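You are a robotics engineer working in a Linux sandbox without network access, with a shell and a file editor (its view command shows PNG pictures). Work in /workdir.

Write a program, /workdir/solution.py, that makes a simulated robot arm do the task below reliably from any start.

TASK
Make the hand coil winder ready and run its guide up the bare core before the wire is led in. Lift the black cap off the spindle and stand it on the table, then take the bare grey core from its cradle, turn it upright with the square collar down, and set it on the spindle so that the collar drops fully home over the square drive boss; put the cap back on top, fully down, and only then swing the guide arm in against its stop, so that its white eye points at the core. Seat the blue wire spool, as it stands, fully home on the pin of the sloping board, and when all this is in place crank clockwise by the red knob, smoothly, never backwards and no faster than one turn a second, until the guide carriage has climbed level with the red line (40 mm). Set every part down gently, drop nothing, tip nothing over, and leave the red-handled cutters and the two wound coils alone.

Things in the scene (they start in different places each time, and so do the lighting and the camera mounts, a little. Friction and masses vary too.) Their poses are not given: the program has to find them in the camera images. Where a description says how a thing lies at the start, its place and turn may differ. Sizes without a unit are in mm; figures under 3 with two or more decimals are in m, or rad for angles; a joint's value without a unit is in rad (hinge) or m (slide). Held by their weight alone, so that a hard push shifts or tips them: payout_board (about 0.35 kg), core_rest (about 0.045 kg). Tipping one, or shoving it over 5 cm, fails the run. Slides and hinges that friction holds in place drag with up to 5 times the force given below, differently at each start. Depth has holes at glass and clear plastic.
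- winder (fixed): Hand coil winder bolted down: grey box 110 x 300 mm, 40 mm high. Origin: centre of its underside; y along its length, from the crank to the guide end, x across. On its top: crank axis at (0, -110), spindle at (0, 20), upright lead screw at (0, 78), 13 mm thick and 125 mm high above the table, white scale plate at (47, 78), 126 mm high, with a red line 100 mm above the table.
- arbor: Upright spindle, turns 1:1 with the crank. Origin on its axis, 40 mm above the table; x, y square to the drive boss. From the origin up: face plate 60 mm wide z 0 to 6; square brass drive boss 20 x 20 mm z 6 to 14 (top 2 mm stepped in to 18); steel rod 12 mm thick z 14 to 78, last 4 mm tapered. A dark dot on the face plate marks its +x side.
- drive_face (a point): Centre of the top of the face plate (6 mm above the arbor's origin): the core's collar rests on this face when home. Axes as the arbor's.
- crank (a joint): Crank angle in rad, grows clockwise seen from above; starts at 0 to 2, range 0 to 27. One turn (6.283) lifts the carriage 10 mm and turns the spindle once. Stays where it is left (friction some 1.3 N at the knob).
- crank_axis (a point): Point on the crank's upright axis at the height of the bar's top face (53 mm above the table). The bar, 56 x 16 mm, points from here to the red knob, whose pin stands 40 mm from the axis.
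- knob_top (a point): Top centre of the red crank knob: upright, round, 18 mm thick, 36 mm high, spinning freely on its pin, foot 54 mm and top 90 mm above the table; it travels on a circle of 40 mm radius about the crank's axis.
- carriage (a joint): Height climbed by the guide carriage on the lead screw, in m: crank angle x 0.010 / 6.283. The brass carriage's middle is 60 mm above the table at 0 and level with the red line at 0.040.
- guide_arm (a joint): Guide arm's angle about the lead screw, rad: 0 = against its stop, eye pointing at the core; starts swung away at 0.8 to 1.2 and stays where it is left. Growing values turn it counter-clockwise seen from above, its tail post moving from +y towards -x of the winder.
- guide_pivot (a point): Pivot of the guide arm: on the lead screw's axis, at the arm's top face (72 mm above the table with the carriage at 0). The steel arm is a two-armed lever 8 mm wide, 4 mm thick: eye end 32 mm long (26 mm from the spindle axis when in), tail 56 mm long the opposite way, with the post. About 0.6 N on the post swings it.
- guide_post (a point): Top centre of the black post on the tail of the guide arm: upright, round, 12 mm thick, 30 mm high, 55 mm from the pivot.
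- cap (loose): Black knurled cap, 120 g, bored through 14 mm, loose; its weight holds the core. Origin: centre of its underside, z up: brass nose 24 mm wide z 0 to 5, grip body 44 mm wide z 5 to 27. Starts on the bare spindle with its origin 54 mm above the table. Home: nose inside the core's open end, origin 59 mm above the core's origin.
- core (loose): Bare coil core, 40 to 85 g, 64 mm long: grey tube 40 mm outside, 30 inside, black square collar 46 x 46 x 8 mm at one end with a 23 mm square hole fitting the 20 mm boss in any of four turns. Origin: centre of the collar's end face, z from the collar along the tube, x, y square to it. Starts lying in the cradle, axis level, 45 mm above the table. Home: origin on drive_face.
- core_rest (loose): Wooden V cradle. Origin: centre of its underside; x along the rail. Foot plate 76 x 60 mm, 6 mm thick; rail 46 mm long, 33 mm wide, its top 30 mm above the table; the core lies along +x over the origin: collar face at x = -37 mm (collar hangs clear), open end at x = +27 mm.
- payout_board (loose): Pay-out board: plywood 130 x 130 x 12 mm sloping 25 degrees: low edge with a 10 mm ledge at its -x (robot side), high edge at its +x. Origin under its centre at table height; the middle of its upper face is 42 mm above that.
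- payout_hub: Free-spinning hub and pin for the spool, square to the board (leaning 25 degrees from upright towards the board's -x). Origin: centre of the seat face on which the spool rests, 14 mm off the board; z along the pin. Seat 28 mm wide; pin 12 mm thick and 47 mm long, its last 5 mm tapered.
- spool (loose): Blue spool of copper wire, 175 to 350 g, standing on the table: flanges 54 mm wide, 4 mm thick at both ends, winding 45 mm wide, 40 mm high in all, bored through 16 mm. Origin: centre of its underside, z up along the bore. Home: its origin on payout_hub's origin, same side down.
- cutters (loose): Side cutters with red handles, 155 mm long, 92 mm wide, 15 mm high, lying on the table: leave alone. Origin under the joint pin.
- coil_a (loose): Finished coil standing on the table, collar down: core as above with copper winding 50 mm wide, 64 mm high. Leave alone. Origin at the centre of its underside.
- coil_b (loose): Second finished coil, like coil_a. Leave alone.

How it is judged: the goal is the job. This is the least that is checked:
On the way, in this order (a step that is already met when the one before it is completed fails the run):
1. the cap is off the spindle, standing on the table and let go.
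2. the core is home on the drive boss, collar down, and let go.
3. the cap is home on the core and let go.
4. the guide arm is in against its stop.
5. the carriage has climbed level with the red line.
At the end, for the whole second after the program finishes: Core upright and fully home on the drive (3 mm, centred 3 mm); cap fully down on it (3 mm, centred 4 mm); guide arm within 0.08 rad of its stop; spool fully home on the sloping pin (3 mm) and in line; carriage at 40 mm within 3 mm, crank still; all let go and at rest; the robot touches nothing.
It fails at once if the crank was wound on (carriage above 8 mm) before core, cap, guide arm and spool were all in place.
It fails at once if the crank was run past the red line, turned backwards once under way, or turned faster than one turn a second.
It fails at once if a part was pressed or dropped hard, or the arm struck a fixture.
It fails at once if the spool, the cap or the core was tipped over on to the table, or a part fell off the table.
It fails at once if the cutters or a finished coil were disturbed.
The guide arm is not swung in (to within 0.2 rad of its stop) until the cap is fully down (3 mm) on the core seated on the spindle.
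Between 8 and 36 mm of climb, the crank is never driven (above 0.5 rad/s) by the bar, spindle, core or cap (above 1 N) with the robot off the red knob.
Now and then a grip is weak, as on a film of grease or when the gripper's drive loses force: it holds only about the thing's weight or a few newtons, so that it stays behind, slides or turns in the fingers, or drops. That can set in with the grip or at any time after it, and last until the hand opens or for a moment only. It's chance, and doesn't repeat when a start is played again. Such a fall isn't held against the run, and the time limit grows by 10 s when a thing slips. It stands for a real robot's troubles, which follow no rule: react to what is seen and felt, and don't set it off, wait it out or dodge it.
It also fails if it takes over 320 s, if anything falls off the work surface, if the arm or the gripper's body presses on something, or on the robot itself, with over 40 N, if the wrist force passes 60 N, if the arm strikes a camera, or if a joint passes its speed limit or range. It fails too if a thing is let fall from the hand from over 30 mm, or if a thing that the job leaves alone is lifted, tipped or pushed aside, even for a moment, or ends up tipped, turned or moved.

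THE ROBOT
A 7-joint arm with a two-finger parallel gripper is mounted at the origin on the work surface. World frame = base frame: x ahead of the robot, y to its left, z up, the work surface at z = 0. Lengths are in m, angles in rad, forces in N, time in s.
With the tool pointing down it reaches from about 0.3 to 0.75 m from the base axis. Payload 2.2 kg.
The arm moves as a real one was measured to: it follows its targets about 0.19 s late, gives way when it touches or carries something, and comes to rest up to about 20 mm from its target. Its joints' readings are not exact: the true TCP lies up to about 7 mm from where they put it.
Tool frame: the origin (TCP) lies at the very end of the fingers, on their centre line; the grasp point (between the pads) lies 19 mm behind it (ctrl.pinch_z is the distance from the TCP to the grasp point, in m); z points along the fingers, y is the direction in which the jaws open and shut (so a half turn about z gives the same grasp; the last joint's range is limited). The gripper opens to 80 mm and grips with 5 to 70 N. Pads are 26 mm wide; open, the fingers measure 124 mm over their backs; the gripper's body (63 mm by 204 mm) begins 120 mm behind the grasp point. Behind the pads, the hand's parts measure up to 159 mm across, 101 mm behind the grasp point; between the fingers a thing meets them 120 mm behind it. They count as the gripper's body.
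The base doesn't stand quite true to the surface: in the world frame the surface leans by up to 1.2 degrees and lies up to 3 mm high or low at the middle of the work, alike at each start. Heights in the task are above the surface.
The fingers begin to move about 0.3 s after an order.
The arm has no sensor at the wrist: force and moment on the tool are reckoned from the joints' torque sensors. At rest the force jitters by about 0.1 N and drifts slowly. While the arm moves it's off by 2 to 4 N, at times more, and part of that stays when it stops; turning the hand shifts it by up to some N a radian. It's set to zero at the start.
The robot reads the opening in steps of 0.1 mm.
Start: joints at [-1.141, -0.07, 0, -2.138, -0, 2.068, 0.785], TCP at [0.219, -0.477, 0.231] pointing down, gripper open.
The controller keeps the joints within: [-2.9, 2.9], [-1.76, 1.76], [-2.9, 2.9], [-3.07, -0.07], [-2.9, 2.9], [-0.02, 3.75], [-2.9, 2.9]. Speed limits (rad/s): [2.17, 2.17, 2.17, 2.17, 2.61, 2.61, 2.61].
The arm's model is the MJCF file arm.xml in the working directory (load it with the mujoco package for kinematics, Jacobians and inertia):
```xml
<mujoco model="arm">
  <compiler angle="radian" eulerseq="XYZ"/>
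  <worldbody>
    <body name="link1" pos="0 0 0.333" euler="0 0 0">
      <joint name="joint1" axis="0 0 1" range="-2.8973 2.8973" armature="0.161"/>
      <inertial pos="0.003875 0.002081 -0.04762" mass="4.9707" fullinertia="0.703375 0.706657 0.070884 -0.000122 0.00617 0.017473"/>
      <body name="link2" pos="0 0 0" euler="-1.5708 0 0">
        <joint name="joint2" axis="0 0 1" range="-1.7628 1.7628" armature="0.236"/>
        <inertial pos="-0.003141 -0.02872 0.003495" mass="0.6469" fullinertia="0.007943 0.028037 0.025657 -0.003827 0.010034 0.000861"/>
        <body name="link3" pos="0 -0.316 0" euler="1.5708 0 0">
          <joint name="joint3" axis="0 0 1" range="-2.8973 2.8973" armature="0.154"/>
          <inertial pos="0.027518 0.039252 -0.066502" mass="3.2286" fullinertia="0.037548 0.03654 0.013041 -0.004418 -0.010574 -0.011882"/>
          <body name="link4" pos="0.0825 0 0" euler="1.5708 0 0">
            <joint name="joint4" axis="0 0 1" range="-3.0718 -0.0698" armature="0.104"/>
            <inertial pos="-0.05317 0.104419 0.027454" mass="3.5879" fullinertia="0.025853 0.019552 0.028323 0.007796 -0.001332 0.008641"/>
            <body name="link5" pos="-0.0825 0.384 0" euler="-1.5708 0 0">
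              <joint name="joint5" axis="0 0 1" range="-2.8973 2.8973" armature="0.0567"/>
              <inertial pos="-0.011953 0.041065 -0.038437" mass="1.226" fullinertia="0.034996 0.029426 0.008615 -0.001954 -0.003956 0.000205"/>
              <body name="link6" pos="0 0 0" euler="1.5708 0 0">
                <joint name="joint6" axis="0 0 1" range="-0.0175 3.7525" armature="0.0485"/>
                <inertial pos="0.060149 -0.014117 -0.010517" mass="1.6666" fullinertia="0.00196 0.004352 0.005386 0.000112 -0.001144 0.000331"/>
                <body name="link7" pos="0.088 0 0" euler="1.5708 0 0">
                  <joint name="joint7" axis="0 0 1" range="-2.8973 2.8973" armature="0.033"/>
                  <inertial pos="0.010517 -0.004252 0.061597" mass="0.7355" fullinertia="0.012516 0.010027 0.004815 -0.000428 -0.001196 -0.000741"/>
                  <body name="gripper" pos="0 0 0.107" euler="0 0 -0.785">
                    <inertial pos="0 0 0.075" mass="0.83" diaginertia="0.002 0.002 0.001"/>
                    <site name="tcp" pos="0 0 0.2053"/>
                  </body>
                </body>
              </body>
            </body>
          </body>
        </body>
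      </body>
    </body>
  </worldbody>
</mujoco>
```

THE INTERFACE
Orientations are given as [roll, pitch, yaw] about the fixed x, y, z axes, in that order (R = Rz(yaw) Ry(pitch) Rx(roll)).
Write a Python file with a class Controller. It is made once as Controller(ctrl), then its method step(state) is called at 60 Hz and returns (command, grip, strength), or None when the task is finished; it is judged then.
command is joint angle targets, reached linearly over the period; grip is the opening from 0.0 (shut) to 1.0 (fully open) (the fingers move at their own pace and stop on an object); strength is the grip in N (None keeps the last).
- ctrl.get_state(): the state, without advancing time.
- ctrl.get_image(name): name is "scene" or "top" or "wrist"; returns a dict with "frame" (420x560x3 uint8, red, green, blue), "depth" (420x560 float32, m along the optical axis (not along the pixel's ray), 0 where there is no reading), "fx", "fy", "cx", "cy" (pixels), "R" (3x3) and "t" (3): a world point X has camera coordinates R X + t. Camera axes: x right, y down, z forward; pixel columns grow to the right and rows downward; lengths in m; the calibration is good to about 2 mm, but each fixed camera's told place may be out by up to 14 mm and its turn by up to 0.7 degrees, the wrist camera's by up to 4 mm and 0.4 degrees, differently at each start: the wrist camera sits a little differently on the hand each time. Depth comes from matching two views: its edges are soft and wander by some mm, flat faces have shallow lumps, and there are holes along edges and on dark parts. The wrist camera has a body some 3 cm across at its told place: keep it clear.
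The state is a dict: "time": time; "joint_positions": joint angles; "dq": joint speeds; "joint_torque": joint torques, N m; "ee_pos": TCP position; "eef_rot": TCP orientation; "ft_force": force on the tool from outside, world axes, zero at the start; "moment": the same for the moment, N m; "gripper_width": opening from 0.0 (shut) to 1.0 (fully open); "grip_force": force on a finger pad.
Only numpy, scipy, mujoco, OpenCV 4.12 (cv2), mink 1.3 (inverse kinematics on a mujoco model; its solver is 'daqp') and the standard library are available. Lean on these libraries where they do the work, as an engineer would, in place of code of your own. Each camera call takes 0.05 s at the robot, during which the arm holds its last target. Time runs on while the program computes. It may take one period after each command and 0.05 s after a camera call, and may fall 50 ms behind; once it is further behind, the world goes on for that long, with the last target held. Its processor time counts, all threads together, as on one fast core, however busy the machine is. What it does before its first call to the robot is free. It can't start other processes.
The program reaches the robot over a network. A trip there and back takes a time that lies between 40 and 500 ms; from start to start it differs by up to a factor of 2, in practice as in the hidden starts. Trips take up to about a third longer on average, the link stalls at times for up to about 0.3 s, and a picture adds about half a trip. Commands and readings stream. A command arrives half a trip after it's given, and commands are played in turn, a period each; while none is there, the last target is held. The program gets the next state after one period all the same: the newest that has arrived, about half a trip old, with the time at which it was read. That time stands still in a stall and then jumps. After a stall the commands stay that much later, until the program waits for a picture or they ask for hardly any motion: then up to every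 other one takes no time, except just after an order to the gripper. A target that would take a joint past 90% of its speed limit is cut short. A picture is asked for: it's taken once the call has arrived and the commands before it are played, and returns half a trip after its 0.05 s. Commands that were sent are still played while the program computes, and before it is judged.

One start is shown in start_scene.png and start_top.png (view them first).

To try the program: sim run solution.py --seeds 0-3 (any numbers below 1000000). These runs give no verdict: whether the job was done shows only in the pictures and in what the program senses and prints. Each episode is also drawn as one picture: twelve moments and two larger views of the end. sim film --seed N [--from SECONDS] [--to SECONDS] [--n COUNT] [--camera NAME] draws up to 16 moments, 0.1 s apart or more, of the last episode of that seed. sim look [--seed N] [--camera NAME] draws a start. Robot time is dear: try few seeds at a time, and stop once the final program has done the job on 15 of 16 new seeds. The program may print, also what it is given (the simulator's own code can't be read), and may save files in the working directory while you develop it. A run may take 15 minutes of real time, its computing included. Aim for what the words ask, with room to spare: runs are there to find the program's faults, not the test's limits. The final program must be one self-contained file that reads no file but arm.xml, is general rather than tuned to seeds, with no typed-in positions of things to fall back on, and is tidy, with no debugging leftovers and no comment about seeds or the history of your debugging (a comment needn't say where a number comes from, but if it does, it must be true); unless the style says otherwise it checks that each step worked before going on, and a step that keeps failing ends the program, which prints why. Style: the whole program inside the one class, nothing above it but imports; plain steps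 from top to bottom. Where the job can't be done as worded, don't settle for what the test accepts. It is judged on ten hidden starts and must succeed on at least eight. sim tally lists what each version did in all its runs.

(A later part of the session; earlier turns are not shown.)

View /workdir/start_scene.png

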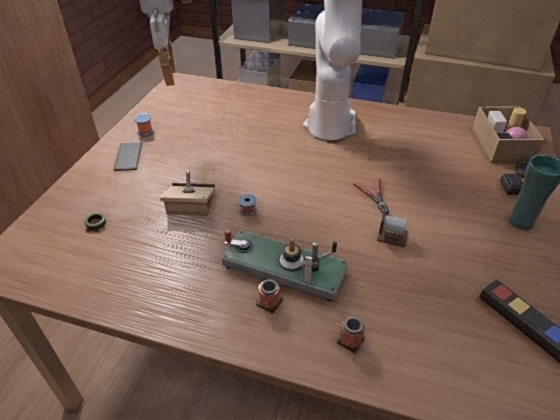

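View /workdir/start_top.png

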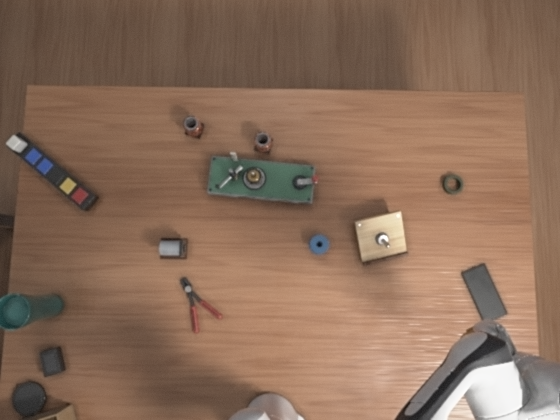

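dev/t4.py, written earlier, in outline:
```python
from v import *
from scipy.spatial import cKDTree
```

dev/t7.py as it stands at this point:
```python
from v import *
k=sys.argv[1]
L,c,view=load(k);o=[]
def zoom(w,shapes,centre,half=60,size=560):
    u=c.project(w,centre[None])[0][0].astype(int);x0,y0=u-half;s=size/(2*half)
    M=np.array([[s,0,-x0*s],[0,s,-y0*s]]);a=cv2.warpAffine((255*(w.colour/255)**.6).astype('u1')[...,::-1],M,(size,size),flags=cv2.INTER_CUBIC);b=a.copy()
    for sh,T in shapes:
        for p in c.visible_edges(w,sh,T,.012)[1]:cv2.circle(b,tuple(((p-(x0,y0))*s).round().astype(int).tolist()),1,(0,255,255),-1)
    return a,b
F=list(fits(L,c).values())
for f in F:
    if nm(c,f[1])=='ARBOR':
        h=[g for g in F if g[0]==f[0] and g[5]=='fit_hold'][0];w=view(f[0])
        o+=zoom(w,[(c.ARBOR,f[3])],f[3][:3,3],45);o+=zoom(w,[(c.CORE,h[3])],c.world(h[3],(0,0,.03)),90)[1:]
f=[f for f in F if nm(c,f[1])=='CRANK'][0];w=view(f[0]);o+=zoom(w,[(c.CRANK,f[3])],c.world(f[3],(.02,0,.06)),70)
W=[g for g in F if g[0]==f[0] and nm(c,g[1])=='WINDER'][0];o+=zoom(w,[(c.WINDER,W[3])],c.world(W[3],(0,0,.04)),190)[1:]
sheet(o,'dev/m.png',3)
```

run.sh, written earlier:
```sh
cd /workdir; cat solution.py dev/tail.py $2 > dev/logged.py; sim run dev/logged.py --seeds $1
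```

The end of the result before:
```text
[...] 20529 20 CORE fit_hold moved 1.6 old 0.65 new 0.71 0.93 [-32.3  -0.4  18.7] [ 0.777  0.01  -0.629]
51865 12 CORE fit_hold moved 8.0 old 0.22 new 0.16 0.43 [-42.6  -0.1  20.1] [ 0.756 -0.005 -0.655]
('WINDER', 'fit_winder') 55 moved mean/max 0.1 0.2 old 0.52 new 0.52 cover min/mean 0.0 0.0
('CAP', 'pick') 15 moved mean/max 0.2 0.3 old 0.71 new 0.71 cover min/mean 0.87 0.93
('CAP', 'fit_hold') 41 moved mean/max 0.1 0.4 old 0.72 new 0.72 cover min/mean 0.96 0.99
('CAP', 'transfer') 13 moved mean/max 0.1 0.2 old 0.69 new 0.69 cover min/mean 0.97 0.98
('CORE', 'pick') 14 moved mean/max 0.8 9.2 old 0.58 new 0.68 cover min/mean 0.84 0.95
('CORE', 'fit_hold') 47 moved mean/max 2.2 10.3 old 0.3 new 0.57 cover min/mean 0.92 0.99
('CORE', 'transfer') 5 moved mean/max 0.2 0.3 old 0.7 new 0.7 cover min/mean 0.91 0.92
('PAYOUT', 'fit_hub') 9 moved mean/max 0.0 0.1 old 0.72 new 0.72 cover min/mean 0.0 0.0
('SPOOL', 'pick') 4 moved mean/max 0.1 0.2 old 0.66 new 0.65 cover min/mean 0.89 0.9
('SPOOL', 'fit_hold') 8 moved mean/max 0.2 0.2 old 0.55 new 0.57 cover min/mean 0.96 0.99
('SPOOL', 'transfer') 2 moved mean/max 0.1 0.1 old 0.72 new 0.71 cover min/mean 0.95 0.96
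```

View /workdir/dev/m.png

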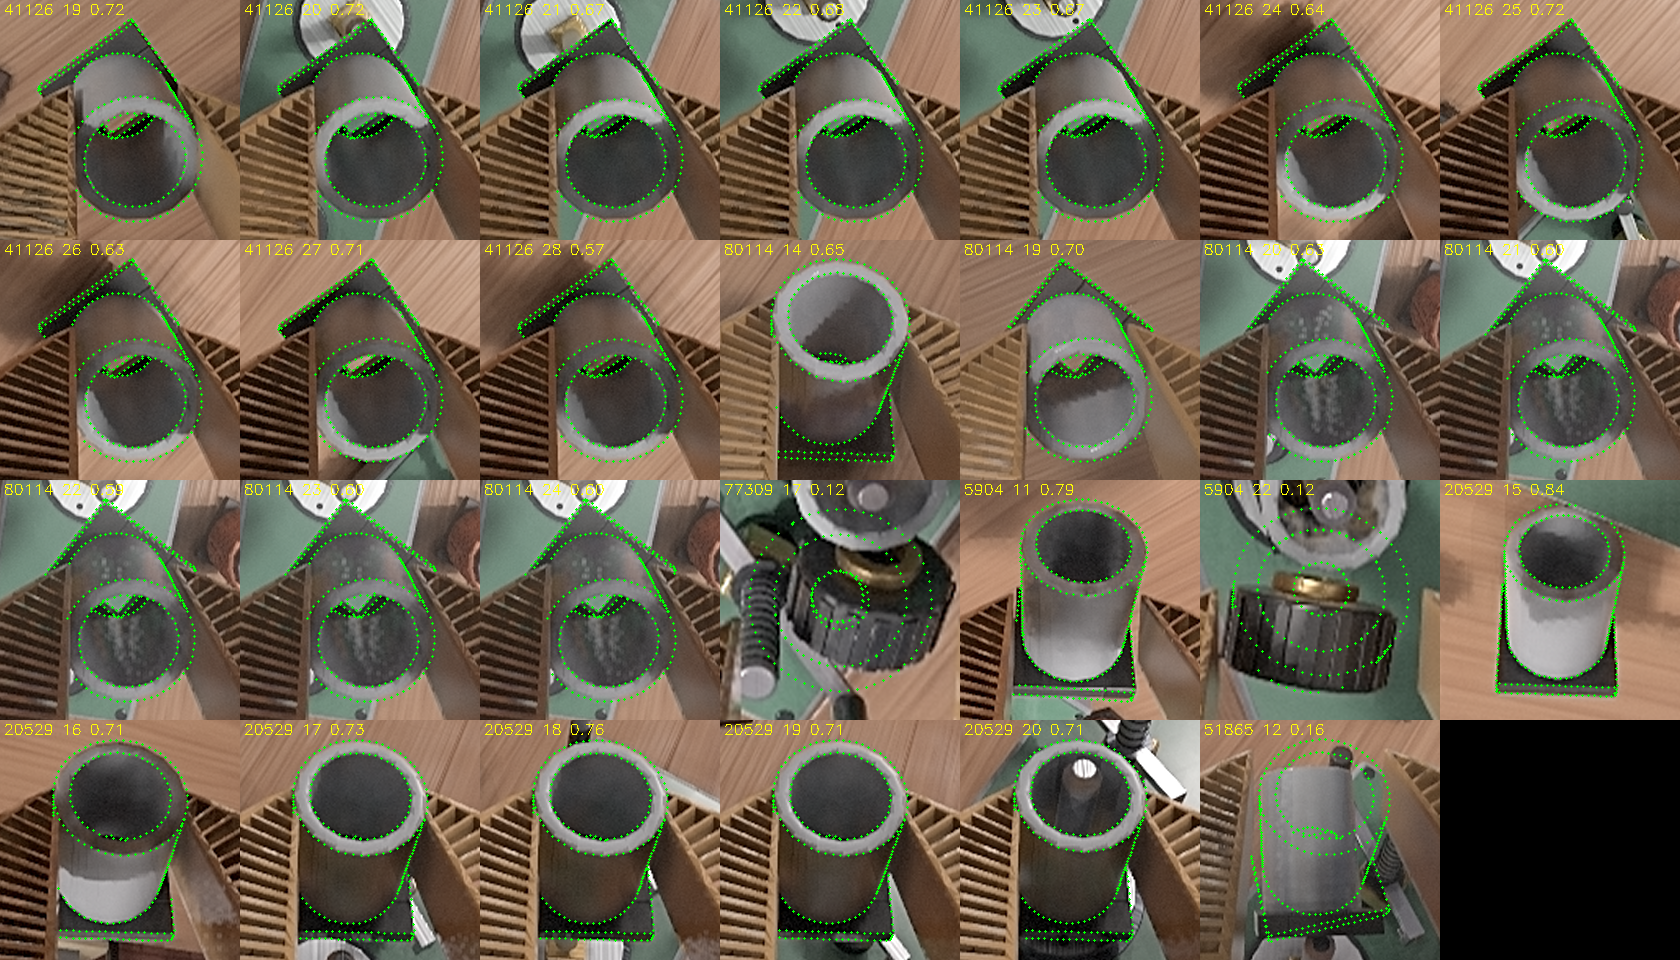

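```bash
cd /workdir && sed -i 's#cover / 0.7#cover / 0.8#' solution.py && cat > dev/t12.py <<'E'
from t4 import *
o=[]
for k in (41126,80114,22960,77309,5904,1449,20529,51865):
    L,c,view,F=setup(k);bf=c.best_fit;sc=[]
    c.best_fit=lambda *a,**k:(r:=bf(*a,**k),sc.append(round(float(r[1]),2)))[0]
    I=[i for i,(n,im,st,j) in enumerate(L['ims']) if n=='wrist' and j<len(L['log']) and 'find/look' in L['log'][j][7]][:7]
    for i in I:
        w=view(i);ph=L['log'][L['ims'][i][3]][7].split('/')[0];print(k,i,ph,end=' ');c.cap.seat=c.core.seat=None
        for f in F:
            if f[5]=='transfer' and f[0]<i:getattr(c,nm(c,f[1]).lower()).seat=f[3]
        for p in(c.cap,c.core,c.spool):
            sc.clear();p.at=c.world(w.tool,(.04,0,.12));t=time.process_time();T=c.recognise(w,p);print(p.name,sc,f'{time.process_time()-t:.1f}s',end=' ')
            if T is not None and (p.name in ph or max(sc)<.6):o.append(tile(c,w,p.shape,T,170,f'{k} {i} {p.name} {max(sc)}'))
        print()
sheet(o,'dev/m.png',10)
E
python dev/t12.py
```

View /workdir/dev/m.png

```text
41126 3 park_cap cap [0.77] 0.7s core [0.0, 0.0, 0.02, 0.09] 2.5s spool [0.67] 0.6s 
41126 9 seat_core cap [0.21, 0.05] 1.1s core [0.82] 0.9s spool [0.26, 0.0] 1.5s 
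41126 15 seat_core cap [0.21, 0.26, 0.78] 2.1s core [0.7] 0.8s spool [0.07, 0.0, 0.05, 0.0] 2.4s 
41126 17 seat_core cap [0.31, 0.23, 0.8] 2.1s core [0.78] 0.7s spool [0.1, 0.0] 1.1s 
80114 3 park_cap cap [0.76] 0.5s core [0.0, 0.0, 0.09, 0.16] 2.4s spool [0.64] 0.7s 
80114 9 seat_core cap [0.23, 0.58, 0.07] 1.6s core [0.78] 0.8s spool [0.24, 0.07] 1.1s 
80114 15 seat_core cap [0.15, 0.25, 0.83] 1.7s core [0.57, 0.0] 1.3s spool [0.06, 0.0] 1.1s 
80114 17 seat_core cap [0.23, 0.21] 1.3s core [0.73] 0.6s spool [0.12, 0.0] 1.0s 
22960 3 park_cap cap [0.74] 0.7s core [0.0, 0.0, 0.03] 1.9s spool [0.67] 0.6s 
22960 9 seat_core cap [0.27] 0.7s core [0.68] 0.8s spool [0.23] 0.6s 
22960 15 seat_cap cap [0.8] 0.6s core [0.8] 0.7s spool [0.08, 0.0, 0.04, 0.0] 2.2s 
22960 25 seat_spool cap [0.37] 0.6s core [0.0] 0.6s spool [0.83] 0.6s 
22960 28 seat_spool cap [] 0.0s core [] 0.0s spool [] 0.0s 
22960 30 seat_spool cap [] 0.0s core [] 0.0s spool [] 0.0s 
22960 32 seat_spool cap [] 0.0s core [] 0.0s spool [] 0.0s 
77309 3 park_cap cap [0.72] 0.5s core [0.0, 0.0, 0.03, 0.0] 2.3s spool [0.64] 0.6s 
77309 9 seat_core cap [0.25] 0.5s core [0.79] 0.6s spool [0.2] 0.6s 
77309 13 seat_core cap [0.0, 0.36, 0.07, 0.04] 2.0s core [0.0, 0.78] 1.2s spool [0.0, 0.13, 0.0, 0.1] 2.4s 
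77309 14 seat_cap cap [0.77] 0.5s core [0.0, 0.02, 0.77] 1.8s spool [0.74] 0.6s 
77309 18 seat_cap cap [0.0, 0.07, 0.36, 0.0] 2.1s core [0.16, 0.14, 0.73] 2.1s spool [0.0, 0.0, 0.12, 0.0] 2.2s 
77309 20 seat_cap cap [0.77] 0.6s core [0.0, 0.0, 0.0, 0.03] 2.3s spool [0.0, 0.78] 1.1s 
77309 30 seat_spool cap [0.35] 0.6s core [0.0] 0.6s spool [0.8] 0.5s 
5904 3 park_cap cap [0.77] 0.5s core [0.0, 0.0] 1.2s spool [0.68] 0.6s 
5904 9 seat_core cap [0.2] 0.5s core [0.64] 0.6s spool [0.25] 0.5s 
5904 12 seat_core cap [0.24, 0.34] 1.0s core [0.0, 0.69] 1.2s spool [0.0, 0.0] 1.1s 
5904 13 seat_core cap [0.38, 0.2] 1.0s core [0.67] 0.6s spool [0.2, 0.0] 1.1s 
5904 19 seat_cap cap [0.77] 0.6s core [0.81] 0.7s spool [0.02, 0.0, 0.69] 1.7s 
5904 23 seat_cap cap [0.08, 0.7] 1.1s core [0.82] 0.7s spool [0.0, 0.0, 0.01, 0.0] 2.4s 
5904 24 seat_cap cap [0.7] 0.9s core [0.0, 0.78] 1.3s spool [0.0, 0.0, 0.0, 0.76] 2.2s 
1449 3 park_cap cap [0.76] 0.6s core [0.0, 0.11] 1.2s spool [0.63] 0.6s 
1449 9 seat_core cap [0.21, 0.07, 0.85] 1.6s core [0.75] 0.6s spool [0.25, 0.07] 1.2s 
1449 15 seat_cap cap [0.8] 0.7s core [0.04, 0.71] 1.4s spool [0.01, 0.0, 0.0] 1.6s 
1449 25 seat_spool cap [0.3] 0.6s core [0.0] 0.9s spool [0.8] 0.6s 
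1449 27 seat_spool cap [0.24, 0.1] 1.0s core [0.0, 0.0] 1.2s spool [0.83] 0.6s 
1449 29 seat_spool cap [0.31, 0.22] 1.0s core [0.0, 0.0] 1.2s spool [0.83] 0.6s 
1449 31 seat_spool cap [0.26] 0.5s core [0.0] 0.6s spool [0.85] 0.6s 
20529 3 park_cap cap [0.71] 0.7s core [0.0, 0.0, 0.0] 1.9s spool [0.66] 0.6s 
20529 9 seat_core cap [0.19, 0.82] 1.1s core [0.72] 0.6s spool [0.17, 0.0] 1.2s 
20529 12 seat_core cap [0.04, 0.06, 0.74] 2.1s core [0.0, 0.02, 0.05, 0.0] 2.6s spool [0.0, 0.04, 0.02, 0.77] 2.8s 
20529 14 seat_core cap [0.22, 0.37, 0.11, 0.1] 2.2s core [0.75] 0.7s spool [0.0, 0.34, 0.0, 0.09] 2.3s 
20529 22 seat_cap cap [0.75] 0.5s core [0.01, 0.0, 0.0, 0.44] 2.5s spool [0.02, 0.0, 0.0, 0.04] 2.6s 
20529 32 seat_spool cap [0.34, 0.07, 0.14] 2.1s core [0.0, 0.0, 0.0, 0.01] 3.0s spool [0.77] 0.8s 
51865 3 park_cap cap [0.79] 0.6s core [0.0, 0.08, 0.0, 0.15] 2.5s spool [0.57, 0.14, 0.0, 0.11] 2.8s 
51865 9 seat_core cap [0.2, 0.03, 0.05] 1.7s core [0.79] 0.7s spool [0.22, 0.0, 0.08] 2.3s 
51865 13 seat_core cap [0.02, 0.06, 0.76] 1.6s core [0.15, 0.03, 0.69] 2.4s spool [0.14, 0.03, 0.0] 2.8s 
51865 15 seat_core cap [0.0, 0.02, 0.53, 0.18] 3.5s core [0.0, 0.01, 0.69] 2.5s spool [0.0, 0.04, 0.18, 0.67] 2.5s 
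51865 17 seat_core cap [0.72] 0.6s core [0.72] 0.7s spool [0.21, 0.03, 0.7] 1.8s 
51865 18 seat_core cap [0.19, 0.72] 1.0s core [0.71] 0.7s spool [0.0, 0.03, 0.7] 1.7s 
51865 24 seat_core cap [0.2, 0.02, 0.24, 0.03] 2.3s core [0.79] 0.9s spool [0.28, 0.01, 0.0, 0.08] 2.2s
```

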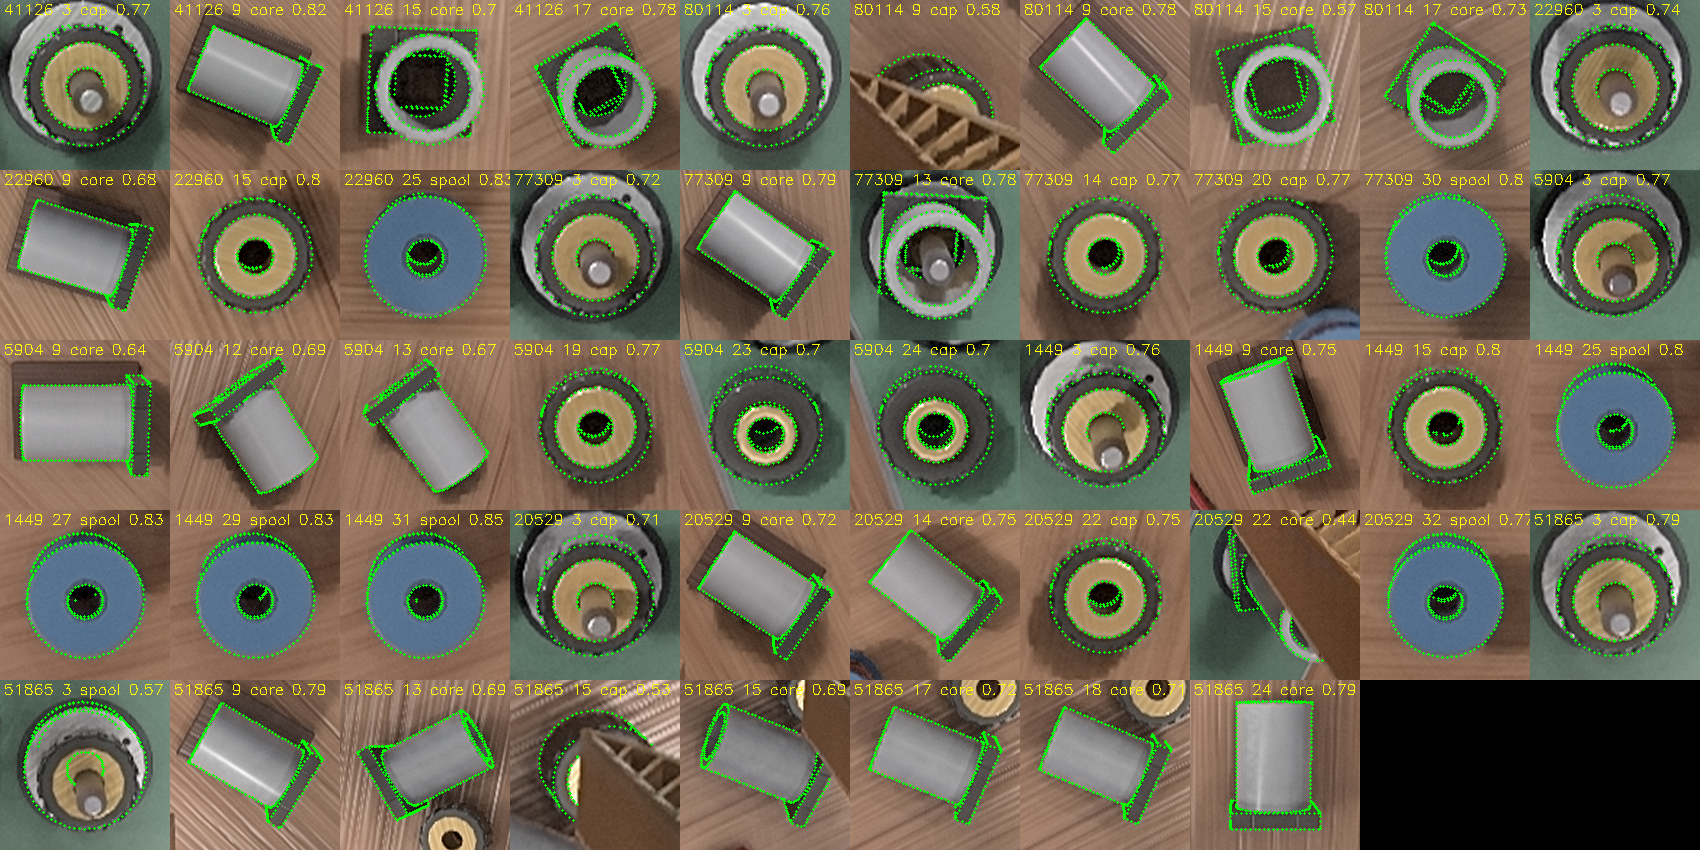

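```bash
cd /workdir && cat solution.py dev/tail.py dev/fault.py > dev/logged2.py; sh dev/run.sh 105,108 dev/fault2.py; sim run dev/logged2.py --seeds 6; sim tally | tail -3
```

```text
seed 105: ran (247.25 s, 13.74 s of it while the program computed)
  peaks (forces smoothed over 0.04 s; joint_speed as a share of its limit): {'wrist_N': 6.03, 'joint_speed': 0.56}
  printed:
      4.2 s  done: survey the table
     26.3 s  done: stand the cap on the table
     40.3 s  setback: INJECTED regrip
    /workdir/dev/runs/41126.pkl
     86.3 s  done: set the core on the spindle
     99.3 s  setback: INJECTED regrip
    137.7 s  done: put the cap back
    157.0 s  done: swing the guide arm in
    172.9 s  setback: INJECTED regrip
    215.8 s  done: seat the spool
    245.1 s  done: crank up to the red line
seed 108: ran (259.69 s, 15.57 s of it while the program computed)
  peaks (forces smoothed over 0.04 s; joint_speed as a share of its limit): {'wrist_N': 5.97, 'joint_speed': 0.64}
  printed:
      4.7 s  done: survey the table
     28.3 s  done: stand the cap on the table
     42.9 s  setback: INJECTED regrip
    /workdir/dev/runs/80114.pkl
     95.1 s  done: set the core on the spindle
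    108.0 s  setback: INJECTED regrip
    147.9 s  done: put the cap back
    167.8 s  done: swing the guide arm in
    184.3 s  setback: INJECTED regrip
    229.0 s  done: seat the spool
    257.6 s  done: crank up to the red line
seed 105 drawn, picture: /workdir/pics/film_40_105.png
seed 108 drawn, picture: /workdir/pics/film_40_108.png
2 run
seed 6: ran (203.17 s, 11.45 s of it while the program computed)
  peaks (forces smoothed over 0.04 s; joint_speed as a share of its limit): {'wrist_N': 5.76, 'joint_speed': 0.56}
  printed:
      4.5 s  done: survey the table
     26.5 s  done: stand the cap on the table
     60.1 s  done: set the core on the spindle
    /workdir/dev/runs/22960.pkl
     70.2 s  weak grip on the cap: gripping again
     89.1 s  done: put the cap back
    108.5 s  done: swing the guide arm in
       INJECT ('spool', 'place/travel/play', 35) 124.3917 [ 0.48812158 -0.19196734  0.16431015]
    125.6 s  setback: the spool slipped from the fingers
    161.3 s  done: seat the spool
       INJECT (None, 'turn_crank', 300) 176.0083 [ 0.62308487 -0.08355075  0.06829198]
    177.7 s  setback: the grip on the knob failed
    201.3 s  done: crank up to the red line
seed 6 drawn, picture: /workdir/pics/film_41_6.png
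1 run
version 14, dev/logged.py: 2 runs, on seeds 105,108; peak wrist force 6 N, highest fall 0 mm, largest shift of a thing to be left alone 0 mm
version 15, dev/logged2.py: 1 runs, on seeds 6; peak wrist force 6 N, highest fall 74 mm, largest shift of a thing to be left alone 0 mm
The program as it stands hasn't run.
```

```bash
cd /workdir && python dev/sum.py 41126 80114 22960; awk 'length>120{print NR": "length}' solution.py; grep -n '#' solution.py; md5sum solution.py
```

```text
== 41126 245
 grips [(13, 'cap', (40.3), (35.0)), (37, 'core', (37.3), (35.0)), (64, 'core', (37.2), (35.0)), (95, 'cap', (40.8), (35.0)), (120, 'cap', (40.7), (35.0)), (169, 'spool', (46.7), (55.0)), (194, 'spool', (47.0), (55.0)), (226, None, (14.8), (30.0))]
 cup 172 q margin 0.35 min scores {'CAP': 0.73, 'CORE': 0.67, 'SPOOL': 0.55, 'WINDER': 0.61, 'ARBOR': 0.79, 'CRANK': 0.61, 'GUIDE': 0.72, 'PAYOUT': 0.74, 'PADS': 0.56}
  CORE [ 1.3 -0.4 -0.6]  CAP [0.8 0.9 0.1]  guide 1.057 0.6  guide -0.001 0.5  SPOOL [-2.4 -0.7 -0.1]  guide -0.002 0.6  guide -0.001 39.4
  wiggles []
  crank end 25.13 back 0.001 vmax 1.96 r [39.3 41. ]
== 80114 257
 grips [(12, 'cap', (39.1), (8.9)), (39, 'core', (36.0), (35.0)), (67, 'core', (36.0), (35.0)), (104, 'cap', (39.1), (35.0)), (130, 'cap', (39.2), (35.0)), (180, 'spool', (41.7), (55.0)), (207, 'spool', (41.9), (55.0)), (239, None, (13.2), (30.0))]
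 cup 238 q margin 0.32 min scores {'CAP': 0.7, 'CORE': 0.56, 'SPOOL': 0.5, 'WINDER': 0.54, 'ARBOR': 0.78, 'CRANK': 0.57, 'GUIDE': 0.71, 'PAYOUT': 0.7, 'PADS': 0.47}
  CORE [ 1.1  0.6 -0.6]  CAP [ 0.9 -0.3 -0. ]  guide 1.165 2.7  guide -0.005 2.6  SPOOL [-2.7 -0.7 -0.2]  guide 0.0 2.6  guide -0.002 39.5
  wiggles [80, 88]
  crank end 25.12 back 0.001 vmax 1.97 r [39.1 41.1]
== 22960 201
 grips [(13, 'cap', (40.5), (35.0)), (37, 'core', (37.2), (35.0)), (72, 'cap', (38.8), (35.0)), (120, 'spool', (41.6), (1.3)), (141, 'spool', (41.7), (54.9)), (171, None, (12.9), (1.1)), (187, None, (12.9), (30.0))]
 cup 125 q margin 0.41 min scores {'CAP': 0.73, 'CORE': 0.67, 'SPOOL': 0.0, 'WINDER': 0.57, 'ARBOR': 0.78, 'CRANK': 0.58, 'GUIDE': 0.7, 'PAYOUT': 0.72, 'PADS': 0.59}
  CORE [-0.5 -1.4 -0.1]  CAP [0.7 0.2 0.1]  guide 0.918 2.8  guide -0.001 2.8  SPOOL [-2.2 -0.1 -0.1]  guide -0.004 2.7  guide -0.001 16.7  guide -0.004 39.4
  wiggles []
  crank end 25.12 back 1.372 vmax 2.54 r [38.5 40.8]
30:    # Shapes are stacks of upright solids, in mm: x, y, bottom, top, width, length (0 = round), bore.
46:    # The arm as a spring and damper with dry friction, fitted to its logged motion.
74:        # grip: height of the grasp point on the part, standing and lying; lean: of the hand, standing.
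97:    # ------------------------------------------------------------------ the job
141:        # The winder, seen by both cameras, tells how far out the top camera is.
233:    # ------------------------------------------------------------------ guide arm and crank
294:    # ------------------------------------------------------------------ moving a part
409:        # A part that is laid down should point to the robot's left, where it is easy to pick up.
415:        # Stop beside the seat, where one picture shows both it and the part.
542:    # ------------------------------------------------------------------ fingers
583:    # ------------------------------------------------------------------ arm
738:    # ------------------------------------------------------------------ finding things
940:        # It may have slid along the pads, or swung about the line between them.
1000:    # ------------------------------------------------------------------ pictures
1074:        # Thin plates are thickened away from the camera, or depth might settle on their far side.
1183:    # ------------------------------------------------------------------ geometry
4cac9e8696eb645fcf08bcbe2a438057  solution.py
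```

```bash
cd /workdir && python dev/v.py 80114 tps 70 95; python dev/t7.py 80114
```

View /workdir/dev/pl.png

View /workdir/dev/m.png

```text
17  70.8 CORE   fit_hold   sc 0.63 [502.5 170.  146.1] [-0.031  0.022  0.999] yaw 0.264 ('hand', array([-0.2,  0.2, 31.7]), array([ 0.011, -0.007, -1.   ]))
18  73.8 CORE   fit_hold   sc 0.64 [676.5  57.5 136.4] [-0.023  0.012  1.   ] yaw -0.428 ('hand', array([ 0.1, -0. , 31.8]), array([ 0.005, -0.   , -1.   ]))
18  73.8 WINDER fit_winder sc 0.66 [695.8  57.2  -0. ] [-0.027  0.02   0.999] yaw -0.037 
18  73.8 ARBOR  fit_arbor  sc 0.78 [695.3  78.6  45.7] [-0.027  0.02   0.999] yaw -1.934 
19  91.9 CORE   fit_hold   sc 0.56 [694.5  80.4  44.7] [-0.032 -0.004  0.999] yaw -0.372 ('hand', array([ 1.4, -0.5, 32. ]), array([-0.017,  0.005, -1.   ]))
70.0 seat_core/transfer/pick/look/rest [501.8 170.4 176.5]
70.5 seat_core/transfer/pick/look [501.6 170.5 177.8]
71.0 seat_core/transfer/place/place/travel [501.5 170.7 177.9]
72.4 seat_core/transfer/place/place/travel/glide [661.8  68.5 180.7]
72.9 seat_core/transfer/place/place/look/rest [675.   57.4 176. ]
73.4 seat_core/transfer/place/place/look [675.4  57.6 168.1]
73.8 seat_core/transfer/place/place/approach/glide [675.8  57.7 168.2]
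75.5 seat_core/transfer/place/place/approach/rest [689.6  78.5 155.4]
76.0 seat_core/transfer/place/place/press/glide [691.8  80.7 153.6]
78.0 seat_core/transfer/place/place/press/rest [692.2  80.2 141.5]
78.7 seat_core/transfer/place/place/glide [692.3  80.2 141.2]
80.4 seat_core/transfer/place/place/rest [694.   78.9  92.5]
80.9 seat_core/transfer/place/place/press/glide [694.   78.9  90.1]
82.7 seat_core/transfer/place/place/press/rest [694.4  78.9  82.6]
83.2 seat_core/transfer/place/place/press [694.4  78.9  82.6]
88.0 seat_core/transfer/place/place/press/glide [692.   80.3  81. ]
88.9 seat_core/transfer/place/place/press/rest [693.6  78.6  77.5]
89.5 seat_core/transfer/place/place/press/glide [694.   79.4  78.3]
90.5 seat_core/transfer/place/place/press/rest [693.5  79.3  76.6]
91.0 seat_core/transfer/place/place/look/rest [693.5  79.3  76.7]
91.5 seat_core/transfer/place/place/look [693.5  79.3  76.7]
91.9 seat_core/transfer/place/place/let_go/move_fingers [693.5  79.3  76.6]
93.2 seat_core/transfer/place/place/glide [693.8  79.4  74.7]
94.2 seat_core/transfer/look/rest [694.   80.1 125. ]
94.8 seat_core/transfer/look [692.8  80.3 132.8]
```

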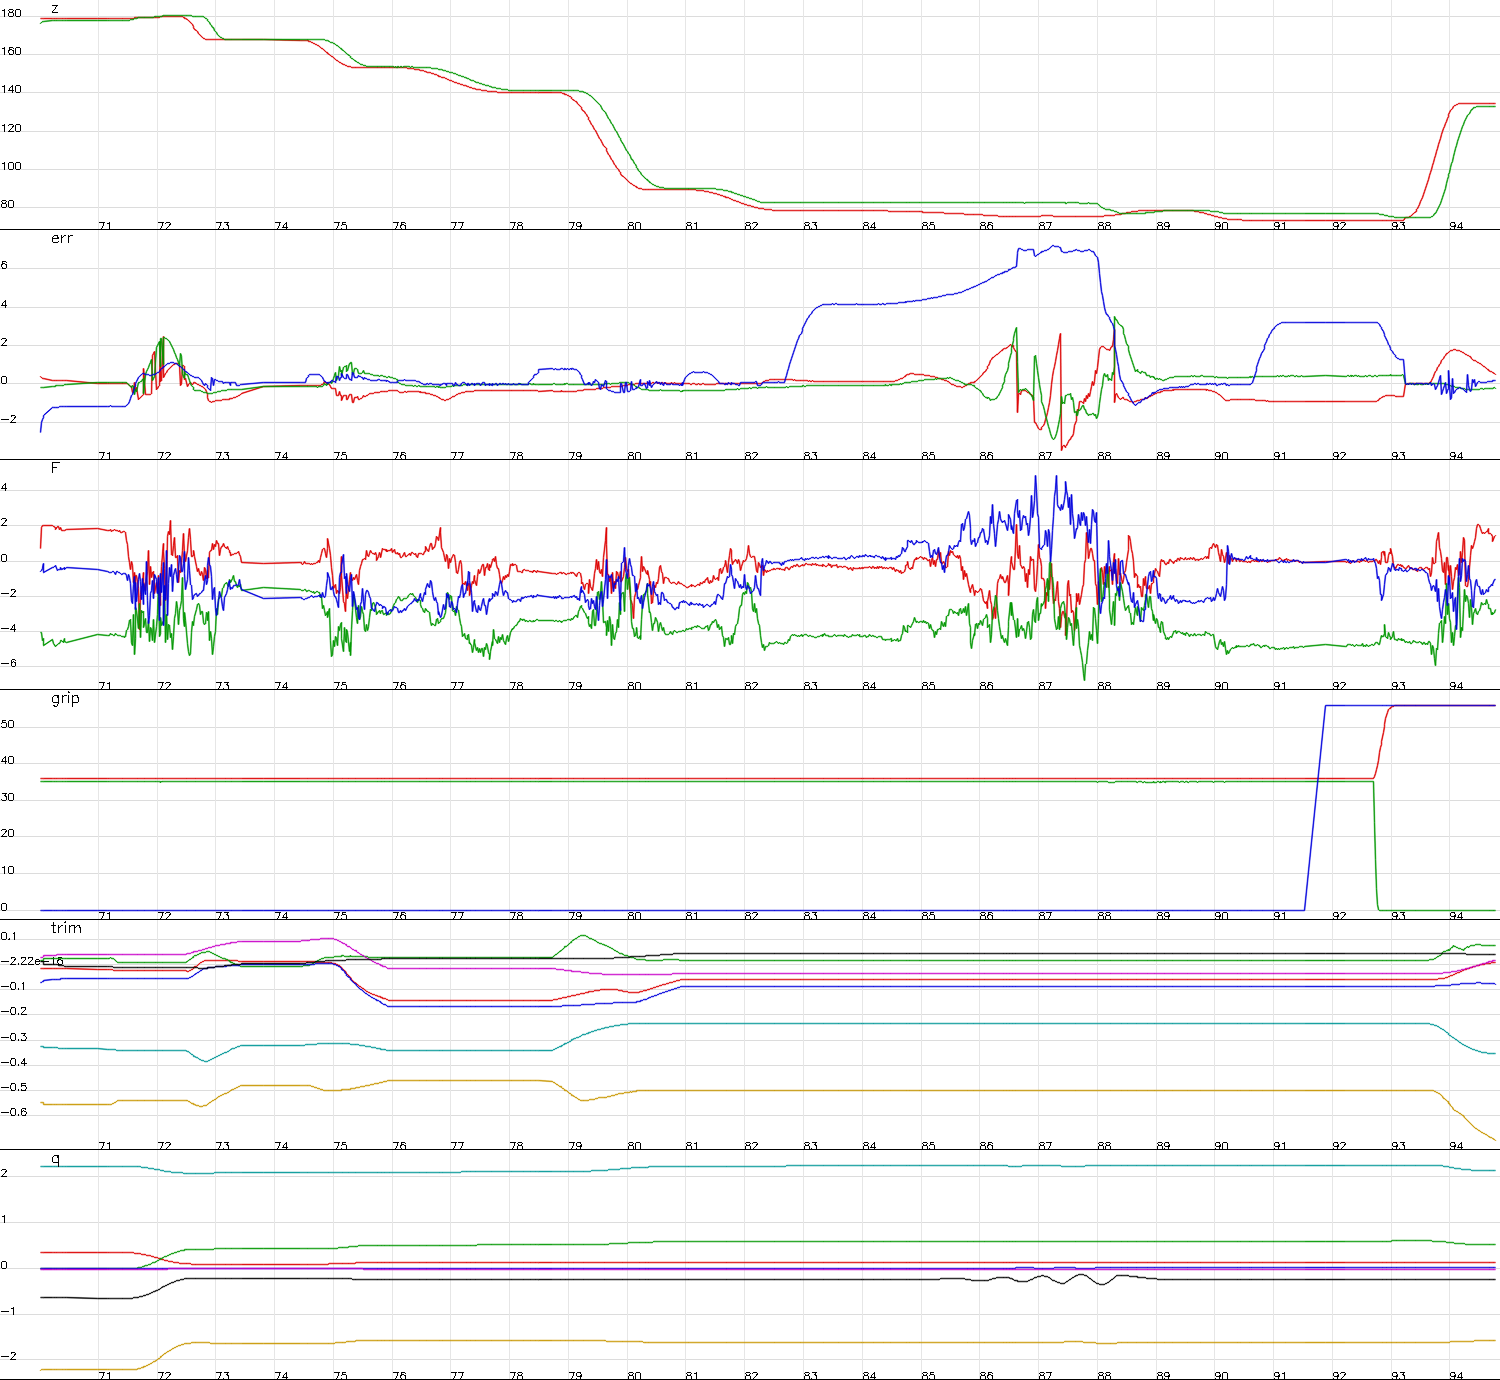

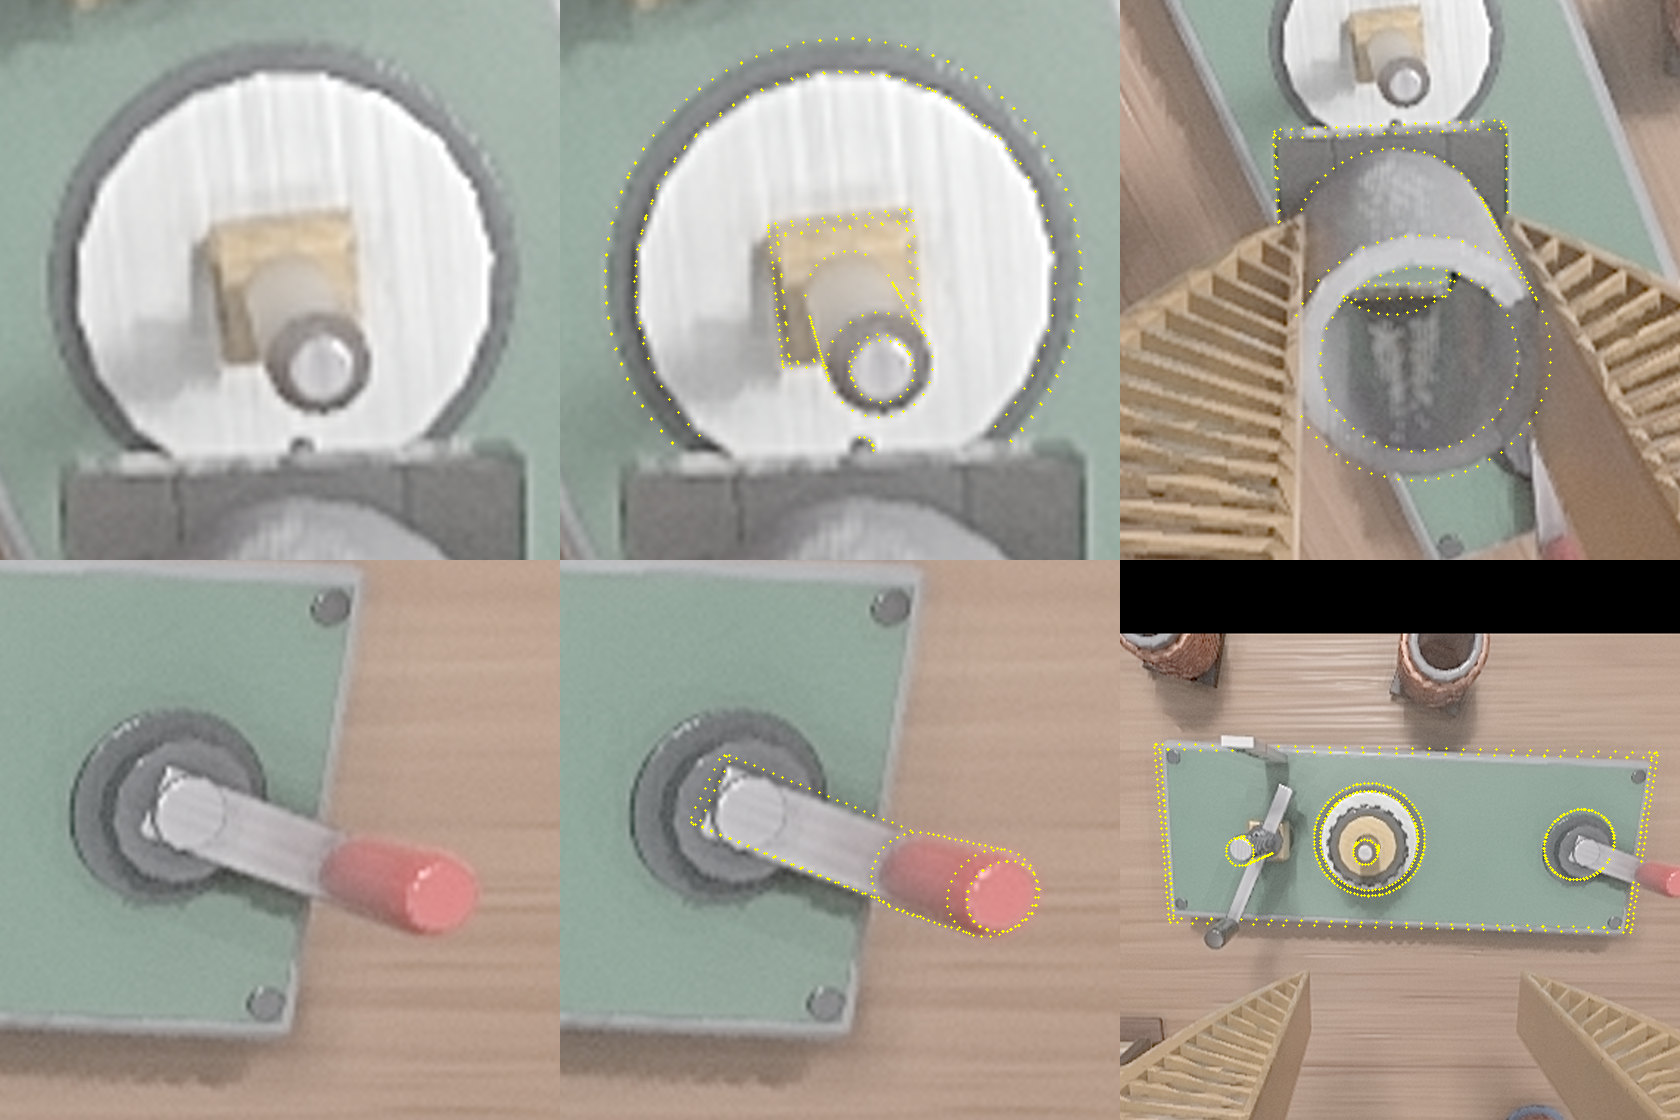

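```bash
cd /workdir && sim run solution.py --seeds 110-113 | tee dev/final_a.txt; sim tally | tail -1
```

```text
seed 110: ran (172.12 s, 9.24 s of it while the program computed)
  peaks (forces smoothed over 0.04 s; joint_speed as a share of its limit): {'wrist_N': 5.84, 'joint_speed': 0.59}
  printed:
      4.4 s  done: survey the table
     13.0 s  weak grip on the cap: gripping again
     28.6 s  done: stand the cap on the table
     62.1 s  done: set the core on the spindle
     90.1 s  done: put the cap back
    109.7 s  done: swing the guide arm in
    141.4 s  done: seat the spool
    170.5 s  done: crank up to the red line
seed 111: ran (170.88 s, 9.35 s of it while the program computed)
  peaks (forces smoothed over 0.04 s; joint_speed as a share of its limit): {'wrist_N': 5.83, 'joint_speed': 0.56}
  printed:
      4.2 s  done: survey the table
     26.6 s  done: stand the cap on the table
     59.9 s  done: set the core on the spindle
     86.9 s  done: put the cap back
    106.5 s  done: swing the guide arm in
    138.2 s  done: seat the spool
    169.3 s  done: crank up to the red line
seed 112: ran (176.12 s, 9.34 s of it while the program computed)
  peaks (forces smoothed over 0.04 s; joint_speed as a share of its limit): {'wrist_N': 5.2, 'joint_speed': 0.63}
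  printed:
      4.5 s  done: survey the table
     27.3 s  done: stand the cap on the table
     37.8 s  weak grip on the core: gripping again
     63.0 s  done: set the core on the spindle
     89.9 s  done: put the cap back
    110.4 s  done: swing the guide arm in
    143.1 s  done: seat the spool
    174.5 s  done: crank up to the red line
seed 113: ran (173.29 s, 8.53 s of it while the program computed)
  peaks (forces smoothed over 0.04 s; joint_speed as a share of its limit): {'wrist_N': 5.71, 'joint_speed': 0.56}
  printed:
      4.5 s  done: survey the table
     13.2 s  weak grip on the cap: gripping again
     28.9 s  done: stand the cap on the table
     39.6 s  weak grip on the core: gripping again
     64.5 s  done: set the core on the spindle
     91.5 s  done: put the cap back
    111.9 s  done: swing the guide arm in
    143.4 s  done: seat the spool
    171.7 s  done: crank up to the red line
seed 110 drawn, picture: /workdir/pics/film_45_110.png
seed 111 drawn, picture: /workdir/pics/film_45_111.png
seed 112 drawn, picture: /workdir/pics/film_45_112.png
seed 113 drawn, picture: /workdir/pics/film_45_113.png
4 run
version 16, solution.py as it stands: 4 runs, on seeds 110-113; peak wrist force 6 N, highest fall 0 mm, largest shift of a thing to be left alone 0 mm
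```

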